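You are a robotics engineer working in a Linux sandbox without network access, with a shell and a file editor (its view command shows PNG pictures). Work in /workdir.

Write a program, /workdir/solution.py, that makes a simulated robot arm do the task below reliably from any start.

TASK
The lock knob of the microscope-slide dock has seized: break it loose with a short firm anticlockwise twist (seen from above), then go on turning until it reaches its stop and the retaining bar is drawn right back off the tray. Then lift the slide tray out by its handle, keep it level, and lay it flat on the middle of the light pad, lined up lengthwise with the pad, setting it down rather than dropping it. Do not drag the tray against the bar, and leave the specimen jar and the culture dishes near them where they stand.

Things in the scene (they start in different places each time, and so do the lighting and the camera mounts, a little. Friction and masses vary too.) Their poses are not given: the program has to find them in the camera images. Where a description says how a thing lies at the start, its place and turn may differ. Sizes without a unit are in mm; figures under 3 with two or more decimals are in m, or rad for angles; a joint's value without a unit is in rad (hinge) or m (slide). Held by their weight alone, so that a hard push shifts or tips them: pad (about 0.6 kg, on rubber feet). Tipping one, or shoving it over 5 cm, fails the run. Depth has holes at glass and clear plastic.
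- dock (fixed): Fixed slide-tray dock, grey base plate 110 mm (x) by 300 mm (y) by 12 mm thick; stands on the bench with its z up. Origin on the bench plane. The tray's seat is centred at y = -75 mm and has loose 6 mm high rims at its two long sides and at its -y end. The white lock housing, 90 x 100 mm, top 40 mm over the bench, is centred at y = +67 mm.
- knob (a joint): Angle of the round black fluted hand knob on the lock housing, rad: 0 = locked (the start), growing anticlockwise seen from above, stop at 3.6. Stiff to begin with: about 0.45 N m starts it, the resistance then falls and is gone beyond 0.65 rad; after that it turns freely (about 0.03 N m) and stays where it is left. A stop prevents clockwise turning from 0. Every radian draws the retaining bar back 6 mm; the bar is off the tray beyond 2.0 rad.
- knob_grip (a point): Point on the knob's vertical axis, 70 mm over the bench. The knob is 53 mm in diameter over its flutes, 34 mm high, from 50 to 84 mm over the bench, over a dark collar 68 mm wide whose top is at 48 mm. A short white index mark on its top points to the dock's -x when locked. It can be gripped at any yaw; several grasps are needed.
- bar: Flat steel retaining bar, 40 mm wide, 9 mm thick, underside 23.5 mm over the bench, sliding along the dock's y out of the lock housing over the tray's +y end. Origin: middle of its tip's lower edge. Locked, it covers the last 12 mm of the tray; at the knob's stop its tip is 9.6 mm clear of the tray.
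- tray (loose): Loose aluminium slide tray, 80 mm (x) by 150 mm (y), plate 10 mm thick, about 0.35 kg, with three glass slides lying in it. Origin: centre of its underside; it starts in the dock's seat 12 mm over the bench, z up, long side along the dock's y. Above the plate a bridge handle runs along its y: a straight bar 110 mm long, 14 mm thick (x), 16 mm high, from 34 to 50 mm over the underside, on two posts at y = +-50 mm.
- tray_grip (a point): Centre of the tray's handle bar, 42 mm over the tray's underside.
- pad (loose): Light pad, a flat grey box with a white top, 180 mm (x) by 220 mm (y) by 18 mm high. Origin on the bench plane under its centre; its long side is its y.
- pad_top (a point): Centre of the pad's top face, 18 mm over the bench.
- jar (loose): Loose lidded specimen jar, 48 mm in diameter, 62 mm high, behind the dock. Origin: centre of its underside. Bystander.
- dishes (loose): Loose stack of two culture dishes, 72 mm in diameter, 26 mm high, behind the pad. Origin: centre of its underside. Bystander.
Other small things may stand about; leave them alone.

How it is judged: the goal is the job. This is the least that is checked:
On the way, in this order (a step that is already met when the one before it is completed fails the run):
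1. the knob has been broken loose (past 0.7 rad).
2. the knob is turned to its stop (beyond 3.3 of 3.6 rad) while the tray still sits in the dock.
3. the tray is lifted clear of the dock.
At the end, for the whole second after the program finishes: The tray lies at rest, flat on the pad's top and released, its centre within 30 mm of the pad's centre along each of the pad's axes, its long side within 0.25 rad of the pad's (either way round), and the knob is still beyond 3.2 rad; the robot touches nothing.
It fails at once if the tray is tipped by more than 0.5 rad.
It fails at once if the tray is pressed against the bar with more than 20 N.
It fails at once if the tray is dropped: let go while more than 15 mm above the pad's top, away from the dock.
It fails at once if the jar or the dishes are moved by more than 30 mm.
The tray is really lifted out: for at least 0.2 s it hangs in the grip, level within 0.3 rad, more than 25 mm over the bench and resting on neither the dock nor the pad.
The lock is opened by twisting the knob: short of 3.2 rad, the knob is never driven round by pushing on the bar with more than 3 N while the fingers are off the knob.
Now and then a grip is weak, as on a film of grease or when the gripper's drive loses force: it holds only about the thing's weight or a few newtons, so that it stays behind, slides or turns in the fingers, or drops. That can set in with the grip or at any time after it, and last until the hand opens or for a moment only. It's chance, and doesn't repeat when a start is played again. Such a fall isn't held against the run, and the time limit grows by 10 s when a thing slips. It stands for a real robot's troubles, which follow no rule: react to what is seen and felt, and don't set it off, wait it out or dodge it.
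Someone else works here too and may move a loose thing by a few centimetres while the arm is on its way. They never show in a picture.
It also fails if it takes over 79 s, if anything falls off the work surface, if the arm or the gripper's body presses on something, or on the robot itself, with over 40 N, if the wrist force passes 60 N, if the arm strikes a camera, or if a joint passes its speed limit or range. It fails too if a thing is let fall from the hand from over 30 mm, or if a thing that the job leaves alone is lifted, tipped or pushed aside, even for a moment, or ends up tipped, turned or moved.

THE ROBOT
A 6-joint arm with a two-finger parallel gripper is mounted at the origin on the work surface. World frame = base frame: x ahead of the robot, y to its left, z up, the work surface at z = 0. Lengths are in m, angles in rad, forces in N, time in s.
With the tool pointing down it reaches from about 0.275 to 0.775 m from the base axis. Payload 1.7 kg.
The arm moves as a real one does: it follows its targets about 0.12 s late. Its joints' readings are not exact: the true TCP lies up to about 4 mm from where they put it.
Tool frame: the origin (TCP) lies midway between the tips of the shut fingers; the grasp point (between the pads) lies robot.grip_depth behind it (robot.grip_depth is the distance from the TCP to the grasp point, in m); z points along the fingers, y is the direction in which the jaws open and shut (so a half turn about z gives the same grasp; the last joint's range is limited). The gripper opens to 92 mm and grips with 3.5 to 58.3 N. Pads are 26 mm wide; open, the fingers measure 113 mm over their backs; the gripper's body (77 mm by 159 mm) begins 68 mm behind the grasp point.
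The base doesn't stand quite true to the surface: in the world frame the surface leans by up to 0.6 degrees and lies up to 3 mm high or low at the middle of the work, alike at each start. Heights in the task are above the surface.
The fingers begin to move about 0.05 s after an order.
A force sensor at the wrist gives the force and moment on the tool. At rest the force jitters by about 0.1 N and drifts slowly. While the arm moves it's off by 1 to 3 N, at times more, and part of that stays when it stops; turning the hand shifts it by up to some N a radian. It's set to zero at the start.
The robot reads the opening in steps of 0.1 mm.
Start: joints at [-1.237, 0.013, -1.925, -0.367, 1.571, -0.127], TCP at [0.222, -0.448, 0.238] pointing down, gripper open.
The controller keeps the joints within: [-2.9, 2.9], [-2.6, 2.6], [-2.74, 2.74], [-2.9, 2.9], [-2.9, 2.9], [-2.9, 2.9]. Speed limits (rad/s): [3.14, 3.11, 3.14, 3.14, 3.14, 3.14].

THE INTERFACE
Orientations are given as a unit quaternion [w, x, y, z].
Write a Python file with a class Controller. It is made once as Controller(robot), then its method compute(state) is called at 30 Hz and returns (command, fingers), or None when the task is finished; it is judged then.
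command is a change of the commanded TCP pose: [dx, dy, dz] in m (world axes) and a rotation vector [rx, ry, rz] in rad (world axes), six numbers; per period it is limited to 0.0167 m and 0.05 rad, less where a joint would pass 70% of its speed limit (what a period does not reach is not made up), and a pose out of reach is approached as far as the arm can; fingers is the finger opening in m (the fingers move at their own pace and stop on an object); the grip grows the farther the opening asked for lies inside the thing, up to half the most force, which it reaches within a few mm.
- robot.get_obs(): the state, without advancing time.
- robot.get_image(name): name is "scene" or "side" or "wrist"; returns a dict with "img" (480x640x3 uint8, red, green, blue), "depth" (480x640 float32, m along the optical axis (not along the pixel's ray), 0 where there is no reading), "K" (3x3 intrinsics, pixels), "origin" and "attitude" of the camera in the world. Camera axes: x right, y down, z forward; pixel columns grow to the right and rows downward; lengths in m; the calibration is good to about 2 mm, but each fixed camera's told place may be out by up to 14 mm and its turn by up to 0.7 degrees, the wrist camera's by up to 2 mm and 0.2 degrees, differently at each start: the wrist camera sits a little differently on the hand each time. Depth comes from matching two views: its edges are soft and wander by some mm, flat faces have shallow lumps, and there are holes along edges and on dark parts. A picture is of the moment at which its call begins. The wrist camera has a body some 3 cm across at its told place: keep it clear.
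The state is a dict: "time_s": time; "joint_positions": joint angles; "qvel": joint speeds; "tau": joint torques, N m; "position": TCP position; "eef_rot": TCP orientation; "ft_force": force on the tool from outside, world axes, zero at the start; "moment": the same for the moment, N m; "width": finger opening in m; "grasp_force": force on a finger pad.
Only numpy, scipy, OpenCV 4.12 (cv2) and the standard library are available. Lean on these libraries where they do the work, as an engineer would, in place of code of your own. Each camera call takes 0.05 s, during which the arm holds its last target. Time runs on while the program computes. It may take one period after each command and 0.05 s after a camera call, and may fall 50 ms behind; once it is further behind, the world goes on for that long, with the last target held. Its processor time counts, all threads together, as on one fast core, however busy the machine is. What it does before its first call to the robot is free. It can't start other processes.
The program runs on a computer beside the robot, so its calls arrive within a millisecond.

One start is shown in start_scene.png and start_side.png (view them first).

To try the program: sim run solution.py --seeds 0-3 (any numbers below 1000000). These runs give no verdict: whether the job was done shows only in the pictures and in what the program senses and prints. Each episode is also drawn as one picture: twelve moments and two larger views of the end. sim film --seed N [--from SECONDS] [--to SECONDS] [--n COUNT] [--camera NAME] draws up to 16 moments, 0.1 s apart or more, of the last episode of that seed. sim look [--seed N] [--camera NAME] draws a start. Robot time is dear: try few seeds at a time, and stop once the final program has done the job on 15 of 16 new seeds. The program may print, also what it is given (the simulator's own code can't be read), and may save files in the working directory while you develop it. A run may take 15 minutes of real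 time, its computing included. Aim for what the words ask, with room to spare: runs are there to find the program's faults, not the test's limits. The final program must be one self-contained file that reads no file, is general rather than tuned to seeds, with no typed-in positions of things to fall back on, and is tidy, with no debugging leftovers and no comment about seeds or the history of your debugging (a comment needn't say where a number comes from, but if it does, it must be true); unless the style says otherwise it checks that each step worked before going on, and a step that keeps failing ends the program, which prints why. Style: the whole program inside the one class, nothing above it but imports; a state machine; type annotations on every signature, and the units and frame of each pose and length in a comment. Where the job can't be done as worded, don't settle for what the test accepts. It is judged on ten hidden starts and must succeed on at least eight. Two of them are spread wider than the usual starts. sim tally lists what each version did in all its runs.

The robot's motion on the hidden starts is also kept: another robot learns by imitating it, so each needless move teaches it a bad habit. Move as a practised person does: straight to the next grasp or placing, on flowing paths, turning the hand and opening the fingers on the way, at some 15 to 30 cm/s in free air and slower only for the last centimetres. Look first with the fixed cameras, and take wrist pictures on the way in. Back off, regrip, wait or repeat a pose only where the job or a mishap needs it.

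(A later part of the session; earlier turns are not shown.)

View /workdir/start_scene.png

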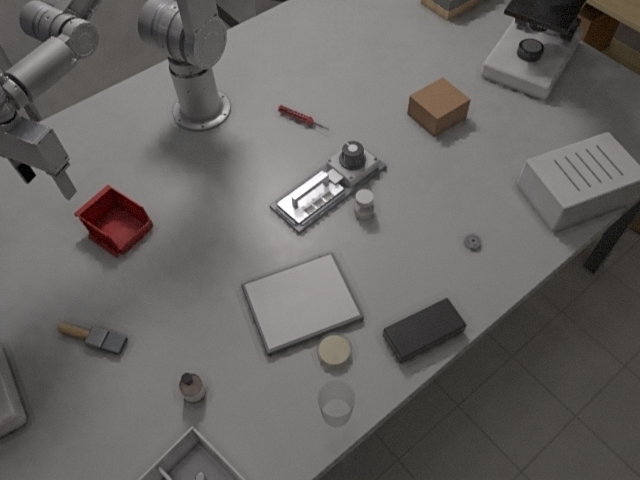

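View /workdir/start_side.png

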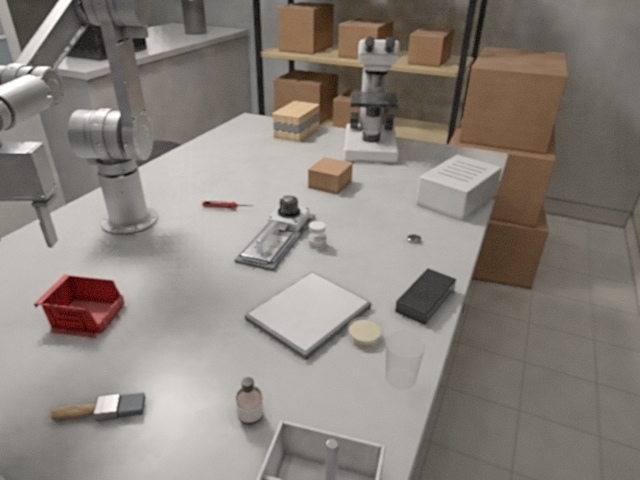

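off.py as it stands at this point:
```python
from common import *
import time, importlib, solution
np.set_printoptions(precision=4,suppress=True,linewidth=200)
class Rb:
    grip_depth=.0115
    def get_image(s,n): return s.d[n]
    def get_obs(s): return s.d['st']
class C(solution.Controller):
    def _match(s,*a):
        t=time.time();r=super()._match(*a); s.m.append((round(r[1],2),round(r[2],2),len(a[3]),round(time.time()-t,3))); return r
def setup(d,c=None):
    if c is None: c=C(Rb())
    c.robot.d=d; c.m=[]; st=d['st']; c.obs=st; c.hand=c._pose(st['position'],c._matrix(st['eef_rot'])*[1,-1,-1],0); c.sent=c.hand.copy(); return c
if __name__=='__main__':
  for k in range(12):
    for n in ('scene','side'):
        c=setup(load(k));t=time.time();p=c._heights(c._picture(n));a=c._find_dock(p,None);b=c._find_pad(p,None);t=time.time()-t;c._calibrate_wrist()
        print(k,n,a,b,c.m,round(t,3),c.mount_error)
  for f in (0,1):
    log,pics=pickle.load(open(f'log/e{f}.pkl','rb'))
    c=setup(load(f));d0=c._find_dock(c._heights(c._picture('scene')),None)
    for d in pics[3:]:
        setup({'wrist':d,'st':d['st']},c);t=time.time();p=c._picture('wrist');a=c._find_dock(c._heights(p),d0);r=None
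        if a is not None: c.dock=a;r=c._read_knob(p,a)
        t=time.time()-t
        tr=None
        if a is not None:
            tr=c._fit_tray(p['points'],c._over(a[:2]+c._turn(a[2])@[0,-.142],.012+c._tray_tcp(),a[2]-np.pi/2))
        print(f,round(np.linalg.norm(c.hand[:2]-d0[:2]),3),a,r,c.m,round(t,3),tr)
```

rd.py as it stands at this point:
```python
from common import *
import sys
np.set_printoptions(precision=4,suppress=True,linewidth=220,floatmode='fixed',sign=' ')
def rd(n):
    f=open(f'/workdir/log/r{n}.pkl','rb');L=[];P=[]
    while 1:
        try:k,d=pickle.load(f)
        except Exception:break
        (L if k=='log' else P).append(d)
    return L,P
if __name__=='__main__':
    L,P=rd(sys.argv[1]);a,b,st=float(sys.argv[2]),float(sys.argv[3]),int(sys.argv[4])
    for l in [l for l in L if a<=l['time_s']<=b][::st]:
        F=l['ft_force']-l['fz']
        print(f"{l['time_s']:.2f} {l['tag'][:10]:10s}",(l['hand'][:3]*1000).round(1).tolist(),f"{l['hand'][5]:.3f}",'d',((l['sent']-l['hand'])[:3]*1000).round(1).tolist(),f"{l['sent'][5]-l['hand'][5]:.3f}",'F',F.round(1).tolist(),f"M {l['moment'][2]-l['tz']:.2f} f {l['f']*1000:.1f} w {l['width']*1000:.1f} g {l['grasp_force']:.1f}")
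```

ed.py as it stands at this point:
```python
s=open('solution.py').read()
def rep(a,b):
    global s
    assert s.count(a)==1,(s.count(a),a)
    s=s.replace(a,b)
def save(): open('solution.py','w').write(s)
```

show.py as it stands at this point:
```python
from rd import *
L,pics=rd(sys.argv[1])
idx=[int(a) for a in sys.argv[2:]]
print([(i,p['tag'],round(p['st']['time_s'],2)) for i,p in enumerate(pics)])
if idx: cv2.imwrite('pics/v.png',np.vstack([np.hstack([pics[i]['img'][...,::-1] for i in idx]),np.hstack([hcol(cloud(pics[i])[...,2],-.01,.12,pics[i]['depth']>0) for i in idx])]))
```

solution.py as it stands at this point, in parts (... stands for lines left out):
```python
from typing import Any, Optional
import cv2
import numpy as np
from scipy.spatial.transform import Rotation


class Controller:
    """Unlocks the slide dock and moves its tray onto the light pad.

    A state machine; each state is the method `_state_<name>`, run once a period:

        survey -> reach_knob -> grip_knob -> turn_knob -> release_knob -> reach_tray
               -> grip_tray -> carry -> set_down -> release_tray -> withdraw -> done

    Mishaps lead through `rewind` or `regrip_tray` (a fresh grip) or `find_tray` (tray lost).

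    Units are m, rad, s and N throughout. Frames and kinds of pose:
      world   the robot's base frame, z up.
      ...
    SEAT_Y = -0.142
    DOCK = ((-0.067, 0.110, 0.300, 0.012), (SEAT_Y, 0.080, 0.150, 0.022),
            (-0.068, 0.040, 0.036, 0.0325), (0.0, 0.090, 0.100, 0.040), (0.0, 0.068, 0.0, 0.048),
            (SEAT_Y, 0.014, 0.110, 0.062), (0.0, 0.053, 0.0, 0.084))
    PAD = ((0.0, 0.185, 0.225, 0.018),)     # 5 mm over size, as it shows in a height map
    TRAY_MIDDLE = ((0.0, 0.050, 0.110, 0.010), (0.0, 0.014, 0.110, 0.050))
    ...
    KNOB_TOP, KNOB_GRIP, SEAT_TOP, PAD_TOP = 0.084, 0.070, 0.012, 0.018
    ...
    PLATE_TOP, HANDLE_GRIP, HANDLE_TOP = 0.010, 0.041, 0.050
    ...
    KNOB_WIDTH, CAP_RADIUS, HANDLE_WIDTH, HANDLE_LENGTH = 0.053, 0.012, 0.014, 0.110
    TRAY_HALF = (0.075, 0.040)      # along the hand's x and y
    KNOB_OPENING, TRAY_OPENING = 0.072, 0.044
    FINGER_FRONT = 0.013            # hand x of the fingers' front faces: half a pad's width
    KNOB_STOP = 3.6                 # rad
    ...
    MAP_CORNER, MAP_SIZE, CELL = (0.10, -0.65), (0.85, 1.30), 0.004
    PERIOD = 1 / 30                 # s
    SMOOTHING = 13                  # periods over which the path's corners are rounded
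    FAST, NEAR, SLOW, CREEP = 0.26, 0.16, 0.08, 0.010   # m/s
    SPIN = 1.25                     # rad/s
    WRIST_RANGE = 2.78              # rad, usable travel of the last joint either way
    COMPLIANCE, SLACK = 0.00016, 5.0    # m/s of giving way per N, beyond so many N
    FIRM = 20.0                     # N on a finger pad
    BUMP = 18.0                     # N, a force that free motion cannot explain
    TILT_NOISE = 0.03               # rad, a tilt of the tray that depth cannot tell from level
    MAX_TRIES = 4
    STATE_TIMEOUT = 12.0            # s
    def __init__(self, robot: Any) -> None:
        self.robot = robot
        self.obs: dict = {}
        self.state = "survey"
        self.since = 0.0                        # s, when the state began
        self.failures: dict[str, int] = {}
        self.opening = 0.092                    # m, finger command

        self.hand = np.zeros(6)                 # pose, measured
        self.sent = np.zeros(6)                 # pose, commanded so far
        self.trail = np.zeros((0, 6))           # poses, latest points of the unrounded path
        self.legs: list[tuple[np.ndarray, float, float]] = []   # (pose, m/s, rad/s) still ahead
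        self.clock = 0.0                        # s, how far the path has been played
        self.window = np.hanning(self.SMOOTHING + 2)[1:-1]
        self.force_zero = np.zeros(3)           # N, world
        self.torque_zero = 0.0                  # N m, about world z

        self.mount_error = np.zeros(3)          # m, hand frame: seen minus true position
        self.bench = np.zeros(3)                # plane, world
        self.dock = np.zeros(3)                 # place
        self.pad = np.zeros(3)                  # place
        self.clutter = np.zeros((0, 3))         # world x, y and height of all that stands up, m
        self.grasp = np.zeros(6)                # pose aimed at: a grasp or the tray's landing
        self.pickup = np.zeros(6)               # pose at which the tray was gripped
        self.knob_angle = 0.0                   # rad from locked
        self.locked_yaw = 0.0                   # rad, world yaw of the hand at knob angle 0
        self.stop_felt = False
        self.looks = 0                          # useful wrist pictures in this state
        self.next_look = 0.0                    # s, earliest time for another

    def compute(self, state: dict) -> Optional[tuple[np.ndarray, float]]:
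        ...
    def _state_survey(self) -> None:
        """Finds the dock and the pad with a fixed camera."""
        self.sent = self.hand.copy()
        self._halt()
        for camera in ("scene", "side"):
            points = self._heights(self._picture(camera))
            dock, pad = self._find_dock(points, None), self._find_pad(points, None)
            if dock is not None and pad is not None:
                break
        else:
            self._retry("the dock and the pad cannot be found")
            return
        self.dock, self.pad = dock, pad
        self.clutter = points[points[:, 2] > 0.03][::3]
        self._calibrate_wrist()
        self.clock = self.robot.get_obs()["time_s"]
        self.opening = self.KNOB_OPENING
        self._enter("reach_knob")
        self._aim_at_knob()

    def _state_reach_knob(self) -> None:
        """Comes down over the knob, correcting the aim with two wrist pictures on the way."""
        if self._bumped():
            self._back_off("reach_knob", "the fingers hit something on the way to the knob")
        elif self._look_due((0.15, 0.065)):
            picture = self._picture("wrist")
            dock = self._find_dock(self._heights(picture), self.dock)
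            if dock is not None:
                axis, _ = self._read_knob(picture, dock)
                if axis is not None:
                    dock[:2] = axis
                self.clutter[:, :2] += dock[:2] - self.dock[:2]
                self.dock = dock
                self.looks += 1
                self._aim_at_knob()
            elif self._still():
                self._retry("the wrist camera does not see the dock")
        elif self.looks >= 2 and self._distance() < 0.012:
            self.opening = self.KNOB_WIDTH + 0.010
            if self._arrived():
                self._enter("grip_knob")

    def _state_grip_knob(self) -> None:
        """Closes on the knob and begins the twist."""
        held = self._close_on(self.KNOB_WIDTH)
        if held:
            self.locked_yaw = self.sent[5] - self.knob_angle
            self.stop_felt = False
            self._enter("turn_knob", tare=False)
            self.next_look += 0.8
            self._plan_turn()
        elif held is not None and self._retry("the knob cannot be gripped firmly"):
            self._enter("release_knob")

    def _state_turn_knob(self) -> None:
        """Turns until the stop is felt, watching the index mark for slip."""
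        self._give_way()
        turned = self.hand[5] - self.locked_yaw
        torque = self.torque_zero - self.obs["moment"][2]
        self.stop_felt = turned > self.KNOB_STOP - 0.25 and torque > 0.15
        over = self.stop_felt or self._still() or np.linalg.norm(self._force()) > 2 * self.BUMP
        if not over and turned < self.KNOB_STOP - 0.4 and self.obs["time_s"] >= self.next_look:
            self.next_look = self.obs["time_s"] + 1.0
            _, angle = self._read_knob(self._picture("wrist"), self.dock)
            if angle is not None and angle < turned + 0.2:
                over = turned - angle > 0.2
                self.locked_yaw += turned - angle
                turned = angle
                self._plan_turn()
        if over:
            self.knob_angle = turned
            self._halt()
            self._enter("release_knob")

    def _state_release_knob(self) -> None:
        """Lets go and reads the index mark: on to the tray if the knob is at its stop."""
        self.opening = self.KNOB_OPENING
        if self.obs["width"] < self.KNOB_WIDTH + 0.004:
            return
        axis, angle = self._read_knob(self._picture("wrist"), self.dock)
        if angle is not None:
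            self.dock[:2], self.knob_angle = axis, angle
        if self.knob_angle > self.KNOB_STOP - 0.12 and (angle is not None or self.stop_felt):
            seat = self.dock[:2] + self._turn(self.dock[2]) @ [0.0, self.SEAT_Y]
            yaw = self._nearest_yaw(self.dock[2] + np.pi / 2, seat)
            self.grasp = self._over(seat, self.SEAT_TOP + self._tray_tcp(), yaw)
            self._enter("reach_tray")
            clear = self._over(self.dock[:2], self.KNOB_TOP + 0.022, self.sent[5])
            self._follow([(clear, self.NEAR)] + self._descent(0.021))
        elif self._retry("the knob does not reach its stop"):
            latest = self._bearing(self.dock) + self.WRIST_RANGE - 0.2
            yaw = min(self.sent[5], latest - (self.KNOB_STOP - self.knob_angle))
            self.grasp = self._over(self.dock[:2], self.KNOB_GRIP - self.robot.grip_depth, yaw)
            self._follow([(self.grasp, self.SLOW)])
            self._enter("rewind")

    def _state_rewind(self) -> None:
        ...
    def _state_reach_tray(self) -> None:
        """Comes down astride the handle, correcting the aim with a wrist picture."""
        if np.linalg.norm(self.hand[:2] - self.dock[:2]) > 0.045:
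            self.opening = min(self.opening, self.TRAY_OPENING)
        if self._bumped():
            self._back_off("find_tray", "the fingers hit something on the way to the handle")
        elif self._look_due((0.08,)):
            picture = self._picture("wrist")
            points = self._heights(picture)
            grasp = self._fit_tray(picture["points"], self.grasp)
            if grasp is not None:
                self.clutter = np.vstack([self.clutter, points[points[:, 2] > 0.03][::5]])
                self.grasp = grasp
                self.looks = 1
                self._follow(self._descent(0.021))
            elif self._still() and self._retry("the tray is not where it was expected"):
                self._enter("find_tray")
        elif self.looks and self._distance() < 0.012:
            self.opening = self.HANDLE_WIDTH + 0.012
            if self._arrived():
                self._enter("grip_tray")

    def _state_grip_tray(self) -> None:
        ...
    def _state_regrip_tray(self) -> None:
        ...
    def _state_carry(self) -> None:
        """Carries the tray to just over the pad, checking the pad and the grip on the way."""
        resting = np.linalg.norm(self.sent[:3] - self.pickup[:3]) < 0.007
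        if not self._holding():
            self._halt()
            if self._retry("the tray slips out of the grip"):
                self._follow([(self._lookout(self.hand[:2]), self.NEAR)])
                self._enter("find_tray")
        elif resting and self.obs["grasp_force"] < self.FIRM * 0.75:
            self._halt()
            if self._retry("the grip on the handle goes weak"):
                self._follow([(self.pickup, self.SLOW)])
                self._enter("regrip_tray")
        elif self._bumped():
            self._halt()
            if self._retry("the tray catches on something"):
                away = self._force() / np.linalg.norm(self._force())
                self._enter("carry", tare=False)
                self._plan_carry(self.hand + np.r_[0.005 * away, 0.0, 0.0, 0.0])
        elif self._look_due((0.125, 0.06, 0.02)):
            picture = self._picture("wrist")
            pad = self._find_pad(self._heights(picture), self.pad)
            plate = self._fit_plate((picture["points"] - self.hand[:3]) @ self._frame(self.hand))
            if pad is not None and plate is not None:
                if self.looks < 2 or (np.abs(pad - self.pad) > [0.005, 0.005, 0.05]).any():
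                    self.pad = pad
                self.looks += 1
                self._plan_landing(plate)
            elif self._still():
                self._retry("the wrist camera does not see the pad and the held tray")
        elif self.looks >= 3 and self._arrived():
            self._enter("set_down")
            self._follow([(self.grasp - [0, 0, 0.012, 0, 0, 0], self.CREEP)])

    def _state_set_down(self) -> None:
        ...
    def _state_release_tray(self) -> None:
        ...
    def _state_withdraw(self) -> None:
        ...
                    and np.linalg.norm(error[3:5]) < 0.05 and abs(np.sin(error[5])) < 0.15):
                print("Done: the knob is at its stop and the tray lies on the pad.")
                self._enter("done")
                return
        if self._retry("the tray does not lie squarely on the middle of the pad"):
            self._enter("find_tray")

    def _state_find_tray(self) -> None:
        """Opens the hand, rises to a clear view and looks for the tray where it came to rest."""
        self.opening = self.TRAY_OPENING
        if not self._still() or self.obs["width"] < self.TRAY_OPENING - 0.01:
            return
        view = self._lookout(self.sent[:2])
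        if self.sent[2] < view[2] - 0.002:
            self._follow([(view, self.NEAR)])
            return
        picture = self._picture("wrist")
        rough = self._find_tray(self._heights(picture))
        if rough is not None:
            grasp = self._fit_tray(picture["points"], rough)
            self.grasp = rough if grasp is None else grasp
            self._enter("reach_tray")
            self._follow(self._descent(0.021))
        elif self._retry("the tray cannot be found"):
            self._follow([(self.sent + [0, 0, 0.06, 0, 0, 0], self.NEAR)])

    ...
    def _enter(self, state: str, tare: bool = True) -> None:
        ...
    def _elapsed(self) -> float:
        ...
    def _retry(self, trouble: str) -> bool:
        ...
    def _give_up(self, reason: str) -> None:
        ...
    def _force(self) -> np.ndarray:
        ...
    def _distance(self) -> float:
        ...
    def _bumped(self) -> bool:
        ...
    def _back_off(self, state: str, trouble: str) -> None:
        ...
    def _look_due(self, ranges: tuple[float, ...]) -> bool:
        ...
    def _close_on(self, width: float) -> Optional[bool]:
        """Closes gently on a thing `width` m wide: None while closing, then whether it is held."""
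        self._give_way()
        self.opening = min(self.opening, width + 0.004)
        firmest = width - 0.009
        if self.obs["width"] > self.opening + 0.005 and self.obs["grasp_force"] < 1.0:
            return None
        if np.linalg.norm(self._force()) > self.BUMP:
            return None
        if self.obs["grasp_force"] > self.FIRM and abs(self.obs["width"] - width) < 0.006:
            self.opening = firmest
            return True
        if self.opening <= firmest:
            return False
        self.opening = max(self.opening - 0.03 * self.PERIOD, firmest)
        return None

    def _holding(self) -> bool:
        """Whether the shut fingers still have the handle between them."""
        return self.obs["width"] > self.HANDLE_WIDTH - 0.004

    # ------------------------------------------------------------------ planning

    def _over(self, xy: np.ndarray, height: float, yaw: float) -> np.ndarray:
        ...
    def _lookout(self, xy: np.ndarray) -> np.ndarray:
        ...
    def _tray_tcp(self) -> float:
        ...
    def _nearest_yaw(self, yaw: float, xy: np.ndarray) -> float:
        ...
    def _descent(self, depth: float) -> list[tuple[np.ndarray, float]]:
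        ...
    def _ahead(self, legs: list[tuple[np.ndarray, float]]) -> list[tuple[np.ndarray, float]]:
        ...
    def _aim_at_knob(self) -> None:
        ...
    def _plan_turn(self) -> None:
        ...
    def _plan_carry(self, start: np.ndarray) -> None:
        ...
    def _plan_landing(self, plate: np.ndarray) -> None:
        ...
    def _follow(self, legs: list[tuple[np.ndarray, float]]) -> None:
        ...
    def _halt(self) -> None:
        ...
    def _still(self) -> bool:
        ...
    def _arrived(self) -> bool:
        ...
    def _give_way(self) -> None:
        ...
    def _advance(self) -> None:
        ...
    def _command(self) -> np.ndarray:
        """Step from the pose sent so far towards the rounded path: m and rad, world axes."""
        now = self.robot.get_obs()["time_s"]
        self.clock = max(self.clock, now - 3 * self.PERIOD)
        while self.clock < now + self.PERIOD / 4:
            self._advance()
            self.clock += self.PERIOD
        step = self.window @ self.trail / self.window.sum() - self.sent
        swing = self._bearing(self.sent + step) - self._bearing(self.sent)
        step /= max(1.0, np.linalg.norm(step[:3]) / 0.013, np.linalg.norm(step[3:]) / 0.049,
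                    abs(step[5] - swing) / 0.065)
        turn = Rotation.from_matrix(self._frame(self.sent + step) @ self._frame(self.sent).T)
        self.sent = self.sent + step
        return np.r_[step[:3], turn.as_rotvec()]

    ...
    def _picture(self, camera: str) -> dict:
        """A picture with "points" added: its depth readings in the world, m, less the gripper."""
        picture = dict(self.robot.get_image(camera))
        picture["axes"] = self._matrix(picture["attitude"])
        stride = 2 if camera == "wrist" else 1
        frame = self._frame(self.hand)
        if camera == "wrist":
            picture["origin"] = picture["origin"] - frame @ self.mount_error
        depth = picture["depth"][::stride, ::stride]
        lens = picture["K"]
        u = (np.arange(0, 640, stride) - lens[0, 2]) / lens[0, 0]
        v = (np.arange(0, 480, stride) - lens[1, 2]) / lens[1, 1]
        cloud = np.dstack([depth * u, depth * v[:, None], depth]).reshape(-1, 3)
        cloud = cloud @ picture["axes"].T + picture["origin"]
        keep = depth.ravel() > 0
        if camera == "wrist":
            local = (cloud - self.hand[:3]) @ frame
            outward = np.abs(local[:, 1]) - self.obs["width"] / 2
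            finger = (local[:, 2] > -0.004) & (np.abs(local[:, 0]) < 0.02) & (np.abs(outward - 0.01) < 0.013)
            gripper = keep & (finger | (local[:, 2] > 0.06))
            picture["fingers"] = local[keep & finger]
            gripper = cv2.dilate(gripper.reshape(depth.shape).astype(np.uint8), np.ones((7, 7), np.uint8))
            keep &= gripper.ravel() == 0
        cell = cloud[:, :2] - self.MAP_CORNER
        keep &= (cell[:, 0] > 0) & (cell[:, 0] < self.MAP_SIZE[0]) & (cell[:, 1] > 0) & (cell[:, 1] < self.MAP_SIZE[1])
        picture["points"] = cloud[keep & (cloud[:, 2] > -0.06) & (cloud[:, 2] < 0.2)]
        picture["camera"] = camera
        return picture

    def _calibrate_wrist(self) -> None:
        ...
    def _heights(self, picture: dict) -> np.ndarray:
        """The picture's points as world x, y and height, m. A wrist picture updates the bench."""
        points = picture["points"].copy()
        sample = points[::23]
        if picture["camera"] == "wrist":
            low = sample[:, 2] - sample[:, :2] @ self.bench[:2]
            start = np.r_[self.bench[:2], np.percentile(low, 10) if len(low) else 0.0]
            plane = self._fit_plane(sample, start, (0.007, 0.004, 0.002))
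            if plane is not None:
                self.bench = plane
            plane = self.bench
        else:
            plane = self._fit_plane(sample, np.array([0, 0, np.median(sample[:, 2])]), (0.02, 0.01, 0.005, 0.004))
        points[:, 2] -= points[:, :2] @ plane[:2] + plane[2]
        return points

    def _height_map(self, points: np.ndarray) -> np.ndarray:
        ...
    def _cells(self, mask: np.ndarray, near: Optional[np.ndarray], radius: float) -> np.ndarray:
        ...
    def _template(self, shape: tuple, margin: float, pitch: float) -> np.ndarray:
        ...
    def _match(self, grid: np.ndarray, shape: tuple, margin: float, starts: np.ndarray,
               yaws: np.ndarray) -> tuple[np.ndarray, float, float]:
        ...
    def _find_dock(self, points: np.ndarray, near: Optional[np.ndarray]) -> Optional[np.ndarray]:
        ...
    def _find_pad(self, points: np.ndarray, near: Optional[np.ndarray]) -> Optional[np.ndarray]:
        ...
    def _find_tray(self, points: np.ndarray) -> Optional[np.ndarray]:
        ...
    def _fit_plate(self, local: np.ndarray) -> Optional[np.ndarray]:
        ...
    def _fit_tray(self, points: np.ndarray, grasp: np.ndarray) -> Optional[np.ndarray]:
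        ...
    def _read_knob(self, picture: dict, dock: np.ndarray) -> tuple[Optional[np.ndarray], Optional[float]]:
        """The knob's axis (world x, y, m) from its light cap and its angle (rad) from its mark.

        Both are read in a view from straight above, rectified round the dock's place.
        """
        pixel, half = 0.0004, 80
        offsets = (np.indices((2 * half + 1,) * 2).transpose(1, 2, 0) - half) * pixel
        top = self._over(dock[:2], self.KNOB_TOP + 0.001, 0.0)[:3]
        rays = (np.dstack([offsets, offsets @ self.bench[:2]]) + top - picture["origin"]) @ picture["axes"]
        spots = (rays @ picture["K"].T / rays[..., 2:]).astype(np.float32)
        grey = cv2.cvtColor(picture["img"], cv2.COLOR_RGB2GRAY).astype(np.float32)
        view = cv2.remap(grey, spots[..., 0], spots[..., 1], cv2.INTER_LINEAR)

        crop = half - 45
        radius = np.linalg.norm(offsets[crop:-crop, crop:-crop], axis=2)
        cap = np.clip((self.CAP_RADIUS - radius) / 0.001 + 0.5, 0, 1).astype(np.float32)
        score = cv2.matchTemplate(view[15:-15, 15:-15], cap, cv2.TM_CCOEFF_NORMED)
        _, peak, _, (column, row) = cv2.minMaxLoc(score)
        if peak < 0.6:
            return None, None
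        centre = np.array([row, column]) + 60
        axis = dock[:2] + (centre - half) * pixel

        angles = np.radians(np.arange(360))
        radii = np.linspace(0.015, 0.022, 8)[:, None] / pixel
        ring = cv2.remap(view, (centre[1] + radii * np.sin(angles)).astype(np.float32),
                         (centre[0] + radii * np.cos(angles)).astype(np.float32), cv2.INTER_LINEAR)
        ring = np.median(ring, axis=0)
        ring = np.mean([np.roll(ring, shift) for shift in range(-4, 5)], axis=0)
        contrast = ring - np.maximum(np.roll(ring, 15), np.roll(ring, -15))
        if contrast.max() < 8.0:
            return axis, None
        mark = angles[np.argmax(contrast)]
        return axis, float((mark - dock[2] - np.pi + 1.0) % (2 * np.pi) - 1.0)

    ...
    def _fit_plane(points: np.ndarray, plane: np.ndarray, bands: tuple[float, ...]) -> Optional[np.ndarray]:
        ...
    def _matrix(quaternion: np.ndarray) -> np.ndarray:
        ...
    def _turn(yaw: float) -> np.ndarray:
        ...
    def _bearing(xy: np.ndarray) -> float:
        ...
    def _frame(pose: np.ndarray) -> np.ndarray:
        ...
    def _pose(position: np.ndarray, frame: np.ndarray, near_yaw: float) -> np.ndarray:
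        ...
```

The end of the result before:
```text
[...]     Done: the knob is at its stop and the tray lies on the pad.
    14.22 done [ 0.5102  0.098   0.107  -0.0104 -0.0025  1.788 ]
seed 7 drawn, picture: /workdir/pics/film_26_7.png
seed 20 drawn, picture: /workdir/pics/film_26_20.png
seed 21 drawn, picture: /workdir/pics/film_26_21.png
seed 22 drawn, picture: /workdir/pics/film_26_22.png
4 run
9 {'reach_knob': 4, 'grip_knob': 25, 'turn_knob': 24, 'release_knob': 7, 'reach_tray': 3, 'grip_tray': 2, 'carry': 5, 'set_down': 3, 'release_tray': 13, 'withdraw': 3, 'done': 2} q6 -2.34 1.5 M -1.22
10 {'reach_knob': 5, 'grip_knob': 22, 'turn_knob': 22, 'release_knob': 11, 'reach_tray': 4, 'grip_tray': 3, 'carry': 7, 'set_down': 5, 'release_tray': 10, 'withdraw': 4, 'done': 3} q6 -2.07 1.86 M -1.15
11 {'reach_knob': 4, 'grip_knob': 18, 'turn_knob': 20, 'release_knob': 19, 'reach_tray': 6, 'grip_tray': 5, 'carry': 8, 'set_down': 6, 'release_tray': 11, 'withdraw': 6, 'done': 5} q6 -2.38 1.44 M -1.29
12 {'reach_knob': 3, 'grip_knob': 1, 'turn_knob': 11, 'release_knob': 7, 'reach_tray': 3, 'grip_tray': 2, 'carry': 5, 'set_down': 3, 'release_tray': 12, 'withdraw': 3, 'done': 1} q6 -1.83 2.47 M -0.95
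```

```bash
cd /workdir; cat > marg.py <<'E'
from off import *
from rd import rd
import sys,re
src=open('solution.py').read().replace("        if peak < 0.6:","        self.pk=round(peak,2);self.ct=None\n        if peak < 0.6:").replace("        if contrast.max() < 8.0:","        self.ct=(int(contrast.max()),int(np.roll(contrast,-np.argmax(contrast))[20:-20].max()))\n        if contrast.max() < 8.0:")
ns={};exec(src,ns)
for n in sys.argv[1:]:
  L,P=rd(n);c=ns['Controller'](Rb())
  setup({'scene':P[0],'wrist':P[1],'st':P[0]['st']},c);c.dock=c._find_dock(c._heights(c._picture('scene')),None);c._calibrate_wrist();o=[]
  for d in P[2:]:
    if 'knob' not in d['tag']: continue
    setup({'wrist':d,'st':d['st']},c);p=c._picture('wrist')
    if d['tag']=='reach_knob':
        k=c._find_dock(c._heights(p),c.dock)
        if k is None: continue
        c.dock=k
    ax,an=c._read_knob(p,c.dock);o.append((c.pk,c.ct))
    if ax is not None:c.dock[:2]=ax
  print(n,*o)
E
python3 marg.py 2 3 4 5 6 7 8 9 10 11 12
cat > plot.py <<'E'
from rd import *
rows=[]
for n in sys.argv[1:]:
    L,P=rd(n);t=np.array([l['time_s'] for l in L]);h=np.array([l['hand'] for l in L]);v=np.linalg.norm(np.diff(h[:,:3],axis=0),axis=1)/np.diff(t);w=np.diff(h[:,5])/np.diff(t)
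    im=np.full((300,1500,3),255,np.uint8);X=lambda t:(t*80).astype(int)
    for y in(0,.1,.2,.3):cv2.line(im,(0,int(280-y*800)),(1500,int(280-y*800)),(220,220,220))
    for tt,y,c in((t[1:],v,(200,0,0)),(t[1:],abs(w)/5,(0,150,0)),(t,h[:,2],(0,0,220)),(t,np.array([l['width'] for l in L]),(0,0,0))):
        cv2.polylines(im,[np.c_[X(tt),(280-y*800).astype(int)]],False,c)
    for p in P:cv2.circle(im,(int(p['st']['time_s']*80),292),3,(0,0,0),-1)
    rows.append(im)
cv2.imwrite('pics/v.png',np.vstack(rows))
E
python3 plot.py 10 11 12
```

View /workdir/pics/v.png

```text
2 (0.8, (118, 1)) (0.87, (91, 1)) (0.91, (62, 1)) (0.89, (87, 1)) (0.68, (89, 1)) (0.72, (88, 1))
3 (0.59, None) (0.89, (101, 1)) (0.94, (46, 8)) (0.86, (63, 3)) (0.69, (59, 0)) (0.9, (109, 2))
4 (0.28, None) (0.86, (79, 1)) (0.81, (74, 1)) (0.86, (72, 2)) (0.82, (72, 1)) (0.83, (70, 1))
5 (0.33, None) (0.87, (91, 2)) (0.86, (65, 3)) (0.89, (83, 1)) (0.92, (72, 3)) (0.87, (77, 1))
6 (0.8, (54, 3)) (0.94, (84, 3)) (0.75, (94, 5)) (0.73, (77, 1)) (0.82, (116, 2)) (0.78, (121, 0))
7 (0.56, None) (0.93, (100, 2)) (0.87, (107, 1)) (0.85, (108, 1)) (0.66, (107, 2)) (0.79, (106, 1)) (0.81, (79, 1)) (0.83, (50, 3)) (0.81, (44, 6))
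8 (0.85, (119, 1)) (0.9, (107, 1)) (0.75, (110, 1)) (0.73, (105, 1)) (0.74, (67, 3)) (0.81, (106, 0)) (0.7, (112, 2)) (0.9, (49, 1)) (0.77, (65, 2))
9 (0.31, None) (0.93, (103, 0)) (0.79, (104, 1)) (0.84, (104, 1)) (0.84, (104, 1)) (0.81, (107, 1))
10 (0.85, (117, 1)) (0.9, (107, 1)) (0.77, (93, 1)) (0.83, (109, 2)) (0.73, (108, 1)) (0.76, (108, 1))
11 (0.33, None) (0.87, (111, 2)) (0.8, (106, 0)) (0.87, (53, 3)) (0.83, (60, 3)) (0.84, (89, 1))
12 (0.51, None) (0.94, (101, 1)) (0.77, (53, 2)) (0.75, (98, 1)) (0.76, (101, 1)) (0.7, (101, 1))
```

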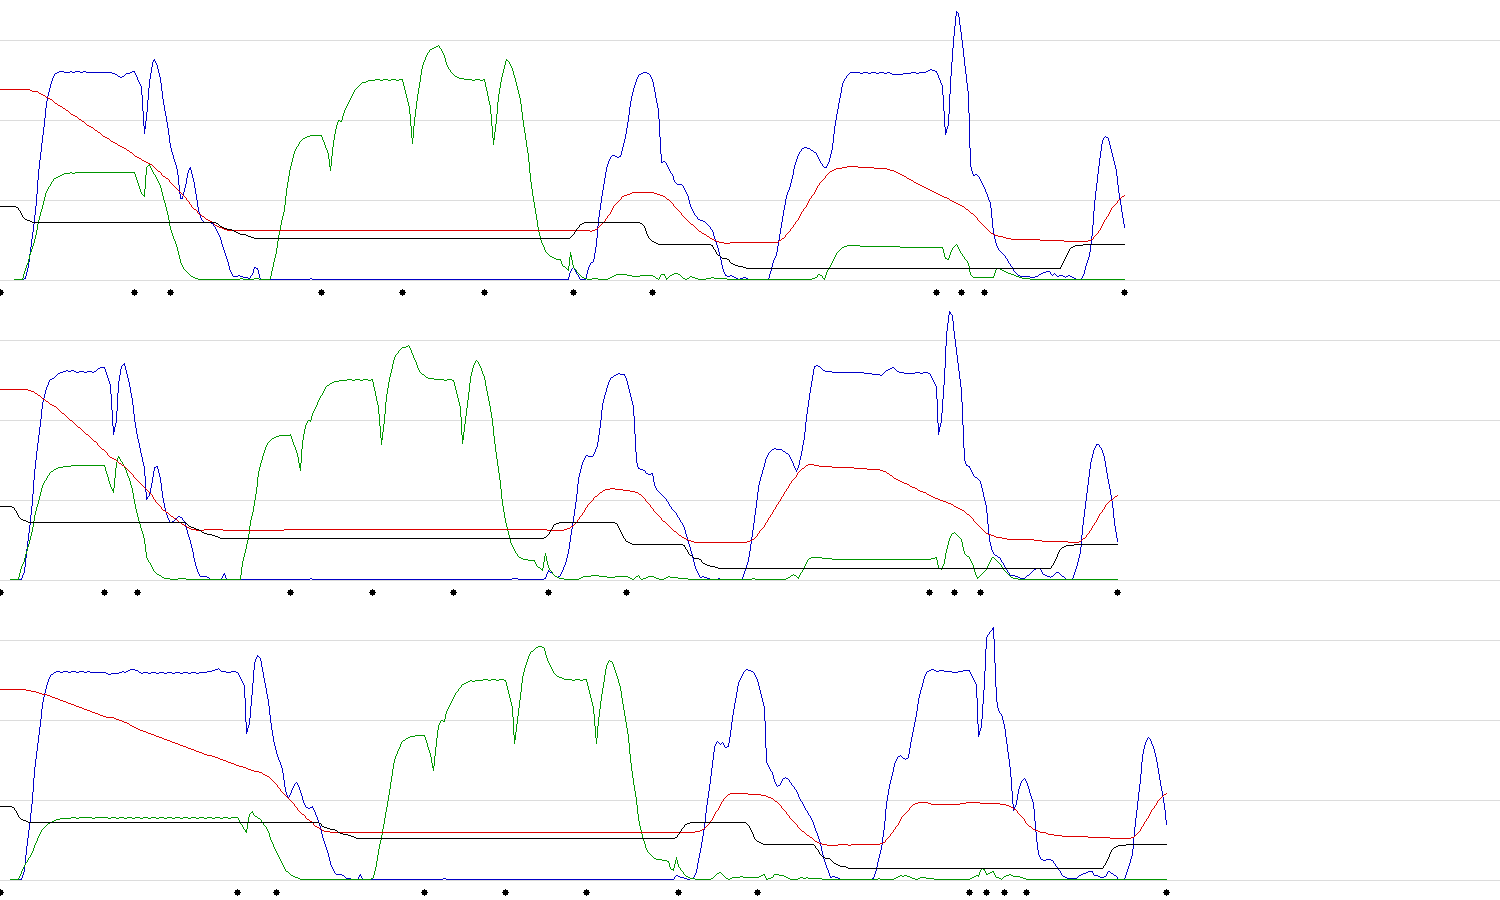

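```bash
cd /workdir; python3 - <<'E'
from ed import *
import ed
rep('''        now = self.robot.get_obs()["time_s"]
        self.clock = max(self.clock, now - 3 * self.PERIOD)
        while self.clock < now + self.PERIOD / 4:
            self._advance()
            self.clock += self.PERIOD
''','''        self._advance()
''')
rep('''        self.clock = self.robot.get_obs()["time_s"]
''','')
rep('''        self.clock = 0.0                        # s, how far the path has been played
''','')
rep('''            self.next_look += 0.8
''','')
rep('''        """Turns until the stop is felt, watching the index mark for slip."""''','''        """Turns until the stop is felt; after the first twist, checks that the knob came along."""''')
rep('''        if not over and turned < self.KNOB_STOP - 0.4 and self.obs["time_s"] >= self.next_look:
            self.next_look = self.obs["time_s"] + 1.0
''','''        if not over and not self.looks and self.knob_angle + 0.6 < turned < self.KNOB_STOP - 0.4:
            self.looks = 1
''')
rep('''        if angle is not None:
            self.dock[:2], self.knob_angle = axis, angle
''','''        if axis is not None:
            self.dock[:2] = axis
        if angle is not None:
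            self.knob_angle = angle
''')
rep('''            if dock is not None:
                axis, _ = self._read_knob(picture, dock)
                if axis is not None:
                    dock[:2] = axis
''','''            axis = None if dock is None else self._read_knob(picture, dock)[0]
            if axis is not None:
                dock[:2] = axis
            # The last fix should come from the knob's cap, which is sharper than the depth.
            if axis is not None or (dock is not None and (not self.looks or self._still())):
''')
rep('''        crop = half - 45
        radius = np.linalg.norm(offsets[crop:-crop, crop:-crop], axis=2)
''','''        radius = np.linalg.norm(offsets[40:-40, 40:-40], axis=2)
''')
rep("view[15:-15, 15:-15]","view[20:-20, 20:-20]")
rep('''        if peak < 0.6:
            return None, None
        centre = np.array([row, column]) + 60
        axis = dock[:2] + (centre - half) * pixel
''','''        centre, axis = np.array([half, half]), None
        if peak > 0.6:
            centre = np.array([row, column]) + 60
            axis = dock[:2] + (centre - half) * pixel
''')
rep("contrast.max() < 8.0","contrast.max() < 12.0")
rep("(0.125, 0.06, 0.02)","(0.115, 0.06, 0.02)")
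rep("        if np.linalg.norm(self._force()) > self.BUMP:\n            return None","        if np.linalg.norm(self._force()) > 25.0:\n            return None")
a=ed.s.index("        picture = self._picture(\"wrist\")\n        pad = self._find_pad(self._heights(picture), self.pad)\n        tray ="); b=ed.s.index("    def _state_find_tray")
ed.s=ed.s[:a]+'''        picture = self._picture("wrist")
        if self._well_placed(self._heights(picture), self._fit_tray(picture["points"], self.grasp)):
            self._enter("done")
        elif self._retry("the tray does not lie squarely on the middle of the pad"):
            self._enter("find_tray")

'''+ed.s[b:]
rep('''        rough = self._find_tray(self._heights(picture))
        if rough is not None:
            grasp = self._fit_tray(picture["points"], rough)
''','''        points = self._heights(picture)
        rough = self._find_tray(points)
        grasp = None if rough is None else self._fit_tray(picture["points"], rough)
        if self._well_placed(points, grasp):
            self._enter("done")
        elif rough is not None:
''')
rep('''    def _holding(self)''','''    def _well_placed(self, points: np.ndarray, grasp: Optional[np.ndarray]) -> bool:
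        """Whether the tray, given by its grasp pose, lies flat, centred and lined up on the pad.

        `points` are a wrist picture's world x, y and height (m), in which the pad is found afresh.
        """
        if grasp is None or np.linalg.norm(grasp[:2] - self.pad[:2]) > 0.08:
            return False
        pad = self._find_pad(points, self.pad)
        if pad is not None:
            self.pad = pad
        error = grasp - self._over(self.pad[:2], self.PAD_TOP + self._tray_tcp(), self.pad[2] + np.pi / 2)
        return bool(np.linalg.norm(error[:2]) < 0.02 and abs(error[2]) < 0.005
                    and np.linalg.norm(error[3:5]) < 0.05 and abs(np.sin(error[5])) < 0.15)

    def _holding(self)''')
a=ed.s.index("        if picture[\"camera\"] == \"wrist\":\n            low"); b=ed.s.index("        points[:, 2] -= points[:, :2] @ plane")
ed.s=ed.s[:a]+'''        if picture["camera"] == "wrist":
            level = np.percentile(sample[:, 2] - sample[:, :2] @ self.bench[:2], 10)
            plane = self._fit_plane(sample, np.r_[self.bench[:2], level], (0.007, 0.004, 0.002))
            self.bench = plane = self.bench if plane is None else plane
        else:
            plane = self._fit_plane(sample, np.r_[0.0, 0.0, np.median(sample[:, 2])], (0.02, 0.01, 0.005, 0.004))
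            plane = self.bench if plane is None else plane
'''+ed.s[b:]
rep('''        keep &= (cell[:, 0] > 0) & (cell[:, 0] < self.MAP_SIZE[0]) & (cell[:, 1] > 0) & (cell[:, 1] < self.MAP_SIZE[1])
''','''        keep &= ((cell > 0) & (cell < self.MAP_SIZE)).all(axis=1)
''')
save()
E
sed -i 's/"        if peak < 0.6:","        self.pk=round(peak,2);self.ct=None\\n        if peak < 0.6:"/"        if peak > 0.6:","        self.pk=round(peak,2);self.ct=None\\n        if peak > 0.6:"/; s/< 8.0/< 12.0/g' marg.py; python3 marg.py 2 3 4 5 6 7 8 9 10 11 12; awk 'length>118' solution.py; cat -n solution.py | sed -n 1,330p
```

```text
2 (0.85, (118, 1)) (0.9, (91, 1)) (0.92, (62, 1)) (0.92, (87, 1)) (0.73, (90, 1)) (0.74, (88, 1))
3 (0.63, (116, 3)) (0.91, (101, 1)) (0.95, (46, 8)) (0.87, (63, 3)) (0.73, (59, 0)) (0.91, (109, 2))
4 (0.29, (4, 3)) (0.89, (79, 1)) (0.85, (74, 1)) (0.9, (73, 1)) (0.87, (71, 1)) (0.87, (70, 1))
5 (0.33, (58, 42)) (0.9, (91, 2)) (0.89, (65, 3)) (0.92, (83, 1)) (0.92, (72, 3)) (0.9, (77, 1))
6 (0.79, (54, 3)) (0.95, (84, 3)) (0.77, (94, 4)) (0.78, (78, 0)) (0.84, (116, 2)) (0.81, (121, 0))
7 (0.57, (102, 8)) (0.95, (100, 2)) (0.9, (107, 1)) (0.89, (108, 1)) (0.68, (107, 2)) (0.83, (106, 1)) (0.83, (79, 1)) (0.84, (50, 3)) (0.81, (44, 6))
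8 (0.9, (117, 1)) (0.93, (107, 1)) (0.8, (110, 1)) (0.78, (105, 1)) (0.81, (68, 3)) (0.84, (106, 0)) (0.72, (111, 1)) (0.91, (48, 2)) (0.82, (64, 2))
9 (0.35, (105, 3)) (0.95, (103, 0)) (0.81, (104, 1)) (0.86, (105, 2)) (0.86, (104, 1)) (0.82, (107, 1))
10 (0.9, (117, 1)) (0.93, (107, 1)) (0.81, (93, 1)) (0.86, (109, 2)) (0.76, (108, 1)) (0.79, (108, 1))
11 (0.33, (65, 14)) (0.89, (111, 2)) (0.82, (106, 1)) (0.88, (54, 3)) (0.84, (60, 3)) (0.86, (89, 1))
12 (0.52, (70, 3)) (0.95, (101, 1)) (0.81, (54, 1)) (0.77, (98, 1)) (0.77, (101, 1)) (0.73, (101, 1))
            tall = cv2.morphologyEx((grid > self.KNOB_GRIP).astype(np.uint8), cv2.MORPH_CLOSE, np.ones((3, 3), np.uint8))
     1	from typing import Any, Optional
     2	
     3	import cv2
     4	import numpy as np
     5	from scipy.spatial.transform import Rotation
     6	
     7	
     8	class Controller:
     9	    """Unlocks the slide dock and moves its tray onto the light pad.
    10	
    11	    A state machine; each state is the method `_state_<name>`, run once a period:
    12	
    13	        survey -> reach_knob -> grip_knob -> turn_knob -> release_knob -> reach_tray
    14	               -> grip_tray -> carry -> set_down -> release_tray -> withdraw -> done
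    15	
    16	    Mishaps lead through `rewind` or `regrip_tray` (a fresh grip) or `find_tray` (tray lost).
    17	
    18	    Units are m, rad, s and N throughout. Frames and kinds of pose:
    19	      world   the robot's base frame, z up.
    20	      hand    origin at the TCP, x towards the wrist camera, y along the jaws' travel,
    21	              z up the fingers (the tool frame turned half a turn about its x).
    22	      pose    [x, y, z, tilt_x, tilt_y, yaw] of the hand frame in the world: a turn by yaw
    23	              about z, followed by the rotation vector (tilt_x, tilt_y, 0).
    24	      place   [x, y, yaw] of a thing on the bench, in the world.
    25	      plane   [a, b, c] of z = a x + b y + c.
    26	      height  distance above the bench's plane.
    27	    """
    28	
    29	    # Shapes seen from above, lowest part first: (centre y, size x, size y, height), in m in the
    30	    # thing's own frame; size y = 0 is a disc. The dock's origin is put on the knob's axis.
    31	    SEAT_Y = -0.142
    32	    DOCK = ((-0.067, 0.110, 0.300, 0.012), (SEAT_Y, 0.080, 0.150, 0.022),
    33	            (-0.068, 0.040, 0.036, 0.0325), (0.0, 0.090, 0.100, 0.040), (0.0, 0.068, 0.0, 0.048),
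    34	            (SEAT_Y, 0.014, 0.110, 0.062), (0.0, 0.053, 0.0, 0.084))
    35	    PAD = ((0.0, 0.185, 0.225, 0.018),)     # 5 mm over size, as it shows in a height map
    36	    TRAY_MIDDLE = ((0.0, 0.050, 0.110, 0.010), (0.0, 0.014, 0.110, 0.050))
    37	
    38	    # Heights over the bench, m.
    39	    KNOB_TOP, KNOB_GRIP, SEAT_TOP, PAD_TOP = 0.084, 0.070, 0.012, 0.018
    40	    # Heights over the tray's underside, m.
    41	    PLATE_TOP, HANDLE_GRIP, HANDLE_TOP = 0.010, 0.041, 0.050
    42	    # Sizes, m.
    43	    KNOB_WIDTH, CAP_RADIUS, HANDLE_WIDTH, HANDLE_LENGTH = 0.053, 0.012, 0.014, 0.110
    44	    TRAY_HALF = (0.075, 0.040)      # along the hand's x and y
    45	    KNOB_OPENING, TRAY_OPENING = 0.072, 0.044
    46	    FINGER_FRONT = 0.013            # hand x of the fingers' front faces: half a pad's width
    47	    KNOB_STOP = 3.6                 # rad
    48	
    49	    # Height maps cover the bench in front of the robot: world x, y of the corner, and size, m.
    50	    MAP_CORNER, MAP_SIZE, CELL = (0.10, -0.65), (0.85, 1.30), 0.004
    51	
    52	    PERIOD = 1 / 30                 # s
    53	    SMOOTHING = 13                  # periods over which the path's corners are rounded
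    54	    FAST, NEAR, SLOW, CREEP = 0.26, 0.16, 0.08, 0.010   # m/s
    55	    SPIN = 1.25                     # rad/s
    56	    WRIST_RANGE = 2.78              # rad, usable travel of the last joint either way
    57	    COMPLIANCE, SLACK = 0.00016, 5.0    # m/s of giving way per N, beyond so many N
    58	    FIRM = 20.0                     # N on a finger pad
    59	    BUMP = 18.0                     # N, a force that free motion cannot explain
    60	    TILT_NOISE = 0.03               # rad, a tilt of the tray that depth cannot tell from level
    61	    MAX_TRIES = 4
    62	    STATE_TIMEOUT = 12.0            # s
    63	
    64	    def __init__(self, robot: Any) -> None:
    65	        self.robot = robot
    66	        self.obs: dict = {}
    67	        self.state = "survey"
    68	        self.since = 0.0                        # s, when the state began
    69	        self.failures: dict[str, int] = {}
    70	        self.opening = 0.092                    # m, finger command
    71	
    72	        self.hand = np.zeros(6)                 # pose, measured
    73	        self.sent = np.zeros(6)                 # pose, commanded so far
    74	        self.trail = np.zeros((0, 6))           # poses, latest points of the unrounded path
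    75	        self.legs: list[tuple[np.ndarray, float, float]] = []   # (pose, m/s, rad/s) still ahead
    76	        self.window = np.hanning(self.SMOOTHING + 2)[1:-1]
    77	        self.force_zero = np.zeros(3)           # N, world
    78	        self.torque_zero = 0.0                  # N m, about world z
    79	
    80	        self.mount_error = np.zeros(3)          # m, hand frame: seen minus true position
    81	        self.bench = np.zeros(3)                # plane, world
    82	        self.dock = np.zeros(3)                 # place
    83	        self.pad = np.zeros(3)                  # place
    84	        self.clutter = np.zeros((0, 3))         # world x, y and height of all that stands up, m
    85	        self.grasp = np.zeros(6)                # pose aimed at: a grasp or the tray's landing
    86	        self.pickup = np.zeros(6)               # pose at which the tray was gripped
    87	        self.knob_angle = 0.0                   # rad from locked
    88	        self.locked_yaw = 0.0                   # rad, world yaw of the hand at knob angle 0
    89	        self.stop_felt = False
    90	        self.looks = 0                          # useful wrist pictures in this state
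    91	        self.next_look = 0.0                    # s, earliest time for another
    92	
    93	    def compute(self, state: dict) -> Optional[tuple[np.ndarray, float]]:
    94	        """Runs one period: returns (change of the TCP pose in the world, opening in m) or None."""
    95	        self.obs = state
    96	        frame = self._matrix(state["eef_rot"]) * [1, -1, -1]
    97	        self.hand = self._pose(state["position"], frame, self.sent[5])
    98	        if self._elapsed() > self.STATE_TIMEOUT:
    99	            self._give_up(f"the step '{self.state}' does not come to an end")
   100	        else:
   101	            getattr(self, "_state_" + self.state)()
   102	        if self.state == "done":
   103	            return None
   104	        return self._command(), self.opening
   105	
   106	    # ------------------------------------------------------------------ states
   107	
   108	    def _state_survey(self) -> None:
   109	        """Finds the dock and the pad with a fixed camera."""
   110	        self.sent = self.hand.copy()
   111	        self._halt()
   112	        for camera in ("scene", "side"):
   113	            points = self._heights(self._picture(camera))
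   114	            dock, pad = self._find_dock(points, None), self._find_pad(points, None)
   115	            if dock is not None and pad is not None:
   116	                break
   117	        else:
   118	            self._retry("the dock and the pad cannot be found")
   119	            return
   120	        self.dock, self.pad = dock, pad
   121	        self.clutter = points[points[:, 2] > 0.03][::3]
   122	        self._calibrate_wrist()
   123	        self.opening = self.KNOB_OPENING
   124	        self._enter("reach_knob")
   125	        self._aim_at_knob()
   126	
   127	    def _state_reach_knob(self) -> None:
   128	        """Comes down over the knob, correcting the aim with two wrist pictures on the way."""
   129	        if self._bumped():
   130	            self._back_off("reach_knob", "the fingers hit something on the way to the knob")
   131	        elif self._look_due((0.15, 0.065)):
   132	            picture = self._picture("wrist")
   133	            dock = self._find_dock(self._heights(picture), self.dock)
   134	            axis = None if dock is None else self._read_knob(picture, dock)[0]
   135	            if axis is not None:
   136	                dock[:2] = axis
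   137	            # The last fix should come from the knob's cap, which is sharper than the depth.
   138	            if axis is not None or (dock is not None and (not self.looks or self._still())):
   139	                self.clutter[:, :2] += dock[:2] - self.dock[:2]
   140	                self.dock = dock
   141	                self.looks += 1
   142	                self._aim_at_knob()
   143	            elif self._still():
   144	                self._retry("the wrist camera does not see the dock")
   145	        elif self.looks >= 2 and self._distance() < 0.012:
   146	            self.opening = self.KNOB_WIDTH + 0.010
   147	            if self._arrived():
   148	                self._enter("grip_knob")
   149	
   150	    def _state_grip_knob(self) -> None:
   151	        """Closes on the knob and begins the twist."""
   152	        held = self._close_on(self.KNOB_WIDTH)
   153	        if held:
   154	            self.locked_yaw = self.sent[5] - self.knob_angle
   155	            self.stop_felt = False
   156	            self._enter("turn_knob", tare=False)
   157	            self._plan_turn()
   158	        elif held is not None and self._retry("the knob cannot be gripped firmly"):
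   159	            self._enter("release_knob")
   160	
   161	    def _state_turn_knob(self) -> None:
   162	        """Turns until the stop is felt; after the first twist, checks that the knob came along."""
   163	        self._give_way()
   164	        turned = self.hand[5] - self.locked_yaw
   165	        torque = self.torque_zero - self.obs["moment"][2]
   166	        self.stop_felt = turned > self.KNOB_STOP - 0.25 and torque > 0.15
   167	        over = self.stop_felt or self._still() or np.linalg.norm(self._force()) > 2 * self.BUMP
   168	        if not over and not self.looks and self.knob_angle + 0.6 < turned < self.KNOB_STOP - 0.4:
   169	            self.looks = 1
   170	            _, angle = self._read_knob(self._picture("wrist"), self.dock)
   171	            if angle is not None and angle < turned + 0.2:
   172	                over = turned - angle > 0.2
   173	                self.locked_yaw += turned - angle
   174	                turned = angle
   175	                self._plan_turn()
   176	        if over:
   177	            self.knob_angle = turned
   178	            self._halt()
   179	            self._enter("release_knob")
   180	
   181	    def _state_release_knob(self) -> None:
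   182	        """Lets go and reads the index mark: on to the tray if the knob is at its stop."""
   183	        self.opening = self.KNOB_OPENING
   184	        if self.obs["width"] < self.KNOB_WIDTH + 0.004:
   185	            return
   186	        axis, angle = self._read_knob(self._picture("wrist"), self.dock)
   187	        if axis is not None:
   188	            self.dock[:2] = axis
   189	        if angle is not None:
   190	            self.knob_angle = angle
   191	        if self.knob_angle > self.KNOB_STOP - 0.12 and (angle is not None or self.stop_felt):
   192	            seat = self.dock[:2] + self._turn(self.dock[2]) @ [0.0, self.SEAT_Y]
   193	            yaw = self._nearest_yaw(self.dock[2] + np.pi / 2, seat)
   194	            self.grasp = self._over(seat, self.SEAT_TOP + self._tray_tcp(), yaw)
   195	            self._enter("reach_tray")
   196	            clear = self._over(self.dock[:2], self.KNOB_TOP + 0.022, self.sent[5])
   197	            self._follow([(clear, self.NEAR)] + self._descent(0.021))
   198	        elif self._retry("the knob does not reach its stop"):
   199	            latest = self._bearing(self.dock) + self.WRIST_RANGE - 0.2
   200	            yaw = min(self.sent[5], latest - (self.KNOB_STOP - self.knob_angle))
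   201	            self.grasp = self._over(self.dock[:2], self.KNOB_GRIP - self.robot.grip_depth, yaw)
   202	            self._follow([(self.grasp, self.SLOW)])
   203	            self._enter("rewind")
   204	
   205	    def _state_rewind(self) -> None:
   206	        """Turns the open hand back as far as the rest of the knob's travel needs."""
   207	        if self._arrived():
   208	            self._enter("grip_knob")
   209	
   210	    def _state_reach_tray(self) -> None:
   211	        """Comes down astride the handle, correcting the aim with a wrist picture."""
   212	        if np.linalg.norm(self.hand[:2] - self.dock[:2]) > 0.045:
   213	            self.opening = min(self.opening, self.TRAY_OPENING)
   214	        if self._bumped():
   215	            self._back_off("find_tray", "the fingers hit something on the way to the handle")
   216	        elif self._look_due((0.08,)):
   217	            picture = self._picture("wrist")
   218	            points = self._heights(picture)
   219	            grasp = self._fit_tray(picture["points"], self.grasp)
   220	            if grasp is not None:
   221	                self.clutter = np.vstack([self.clutter, points[points[:, 2] > 0.03][::5]])
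   222	                self.grasp = grasp
   223	                self.looks = 1
   224	                self._follow(self._descent(0.021))
   225	            elif self._still() and self._retry("the tray is not where it was expected"):
   226	                self._enter("find_tray")
   227	        elif self.looks and self._distance() < 0.012:
   228	            self.opening = self.HANDLE_WIDTH + 0.012
   229	            if self._arrived():
   230	                self._enter("grip_tray")
   231	
   232	    def _state_grip_tray(self) -> None:
   233	        """Closes on the handle and begins the lift."""
   234	        held = self._close_on(self.HANDLE_WIDTH)
   235	        if held:
   236	            self.pickup = self.sent.copy()
   237	            self._enter("carry")
   238	            self._plan_carry(self.pickup)
   239	        elif held is not None and self._retry("the handle cannot be gripped firmly"):
   240	            self._enter("regrip_tray" if self._holding() else "find_tray")
   241	
   242	    def _state_regrip_tray(self) -> None:
   243	        """Opens the fingers beside the handle, for a fresh grip in the same place."""
   244	        self.opening = self.HANDLE_WIDTH + 0.016
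   245	        if self.obs["width"] > self.opening - 0.004 and self._arrived():
   246	            self._enter("grip_tray")
   247	
   248	    def _state_carry(self) -> None:
   249	        """Carries the tray to just over the pad, checking the pad and the grip on the way."""
   250	        resting = np.linalg.norm(self.sent[:3] - self.pickup[:3]) < 0.007
   251	        if not self._holding():
   252	            self._halt()
   253	            if self._retry("the tray slips out of the grip"):
   254	                self._follow([(self._lookout(self.hand[:2]), self.NEAR)])
   255	                self._enter("find_tray")
   256	        elif resting and self.obs["grasp_force"] < self.FIRM * 0.75:
   257	            self._halt()
   258	            if self._retry("the grip on the handle goes weak"):
   259	                self._follow([(self.pickup, self.SLOW)])
   260	                self._enter("regrip_tray")
   261	        elif self._bumped():
   262	            self._halt()
   263	            if self._retry("the tray catches on something"):
   264	                away = self._force() / np.linalg.norm(self._force())
   265	                self._enter("carry", tare=False)
   266	                self._plan_carry(self.hand + np.r_[0.005 * away, 0.0, 0.0, 0.0])
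   267	        elif self._look_due((0.115, 0.06, 0.02)):
   268	            picture = self._picture("wrist")
   269	            pad = self._find_pad(self._heights(picture), self.pad)
   270	            plate = self._fit_plate((picture["points"] - self.hand[:3]) @ self._frame(self.hand))
   271	            if pad is not None and plate is not None:
   272	                if self.looks < 2 or (np.abs(pad - self.pad) > [0.005, 0.005, 0.05]).any():
   273	                    self.pad = pad
   274	                self.looks += 1
   275	                self._plan_landing(plate)
   276	            elif self._still():
   277	                self._retry("the wrist camera does not see the pad and the held tray")
   278	        elif self.looks >= 3 and self._arrived():
   279	            self._enter("set_down")
   280	            self._follow([(self.grasp - [0, 0, 0.012, 0, 0, 0], self.CREEP)])
   281	
   282	    def _state_set_down(self) -> None:
   283	        """Creeps down until the pad takes the tray's weight."""
   284	        if self._force()[2] > 3.0 or not self._holding():
   285	            self._halt()
   286	            self._enter("release_tray")
   287	        elif self._still() and self._retry("the tray does not meet the pad"):
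   288	            self._enter("carry")
   289	
   290	    def _state_release_tray(self) -> None:
   291	        """Opens the fingers and starts up once they are off the handle."""
   292	        self.opening = self.TRAY_OPENING
   293	        if self.obs["width"] > self.HANDLE_WIDTH + 0.008:
   294	            self.grasp = self.sent.copy()
   295	            self._follow([(self.grasp + [0, 0, 0.06, 0, 0, 0], self.NEAR)])
   296	            self._enter("withdraw")
   297	
   298	    def _state_withdraw(self) -> None:
   299	        """Rises clear and checks that the tray lies flat, centred and lined up on the pad."""
   300	        if not self._arrived():
   301	            return
   302	        picture = self._picture("wrist")
   303	        if self._well_placed(self._heights(picture), self._fit_tray(picture["points"], self.grasp)):
   304	            self._enter("done")
   305	        elif self._retry("the tray does not lie squarely on the middle of the pad"):
   306	            self._enter("find_tray")
   307	
   308	    def _state_find_tray(self) -> None:
   309	        """Opens the hand, rises to a clear view and looks for the tray where it came to rest."""
   310	        self.opening = self.TRAY_OPENING
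   311	        if not self._still() or self.obs["width"] < self.TRAY_OPENING - 0.01:
   312	            return
   313	        view = self._lookout(self.sent[:2])
   314	        if self.sent[2] < view[2] - 0.002:
   315	            self._follow([(view, self.NEAR)])
   316	            return
   317	        picture = self._picture("wrist")
   318	        points = self._heights(picture)
   319	        rough = self._find_tray(points)
   320	        grasp = None if rough is None else self._fit_tray(picture["points"], rough)
   321	        if self._well_placed(points, grasp):
   322	            self._enter("done")
   323	        elif rough is not None:
   324	            self.grasp = rough if grasp is None else grasp
   325	            self._enter("reach_tray")
   326	            self._follow(self._descent(0.021))
   327	        elif self._retry("the tray cannot be found"):
   328	            self._follow([(self.sent + [0, 0, 0.06, 0, 0, 0], self.NEAR)])
   329	
   330	    # ------------------------------------------------------------------ bookkeeping and checks
```

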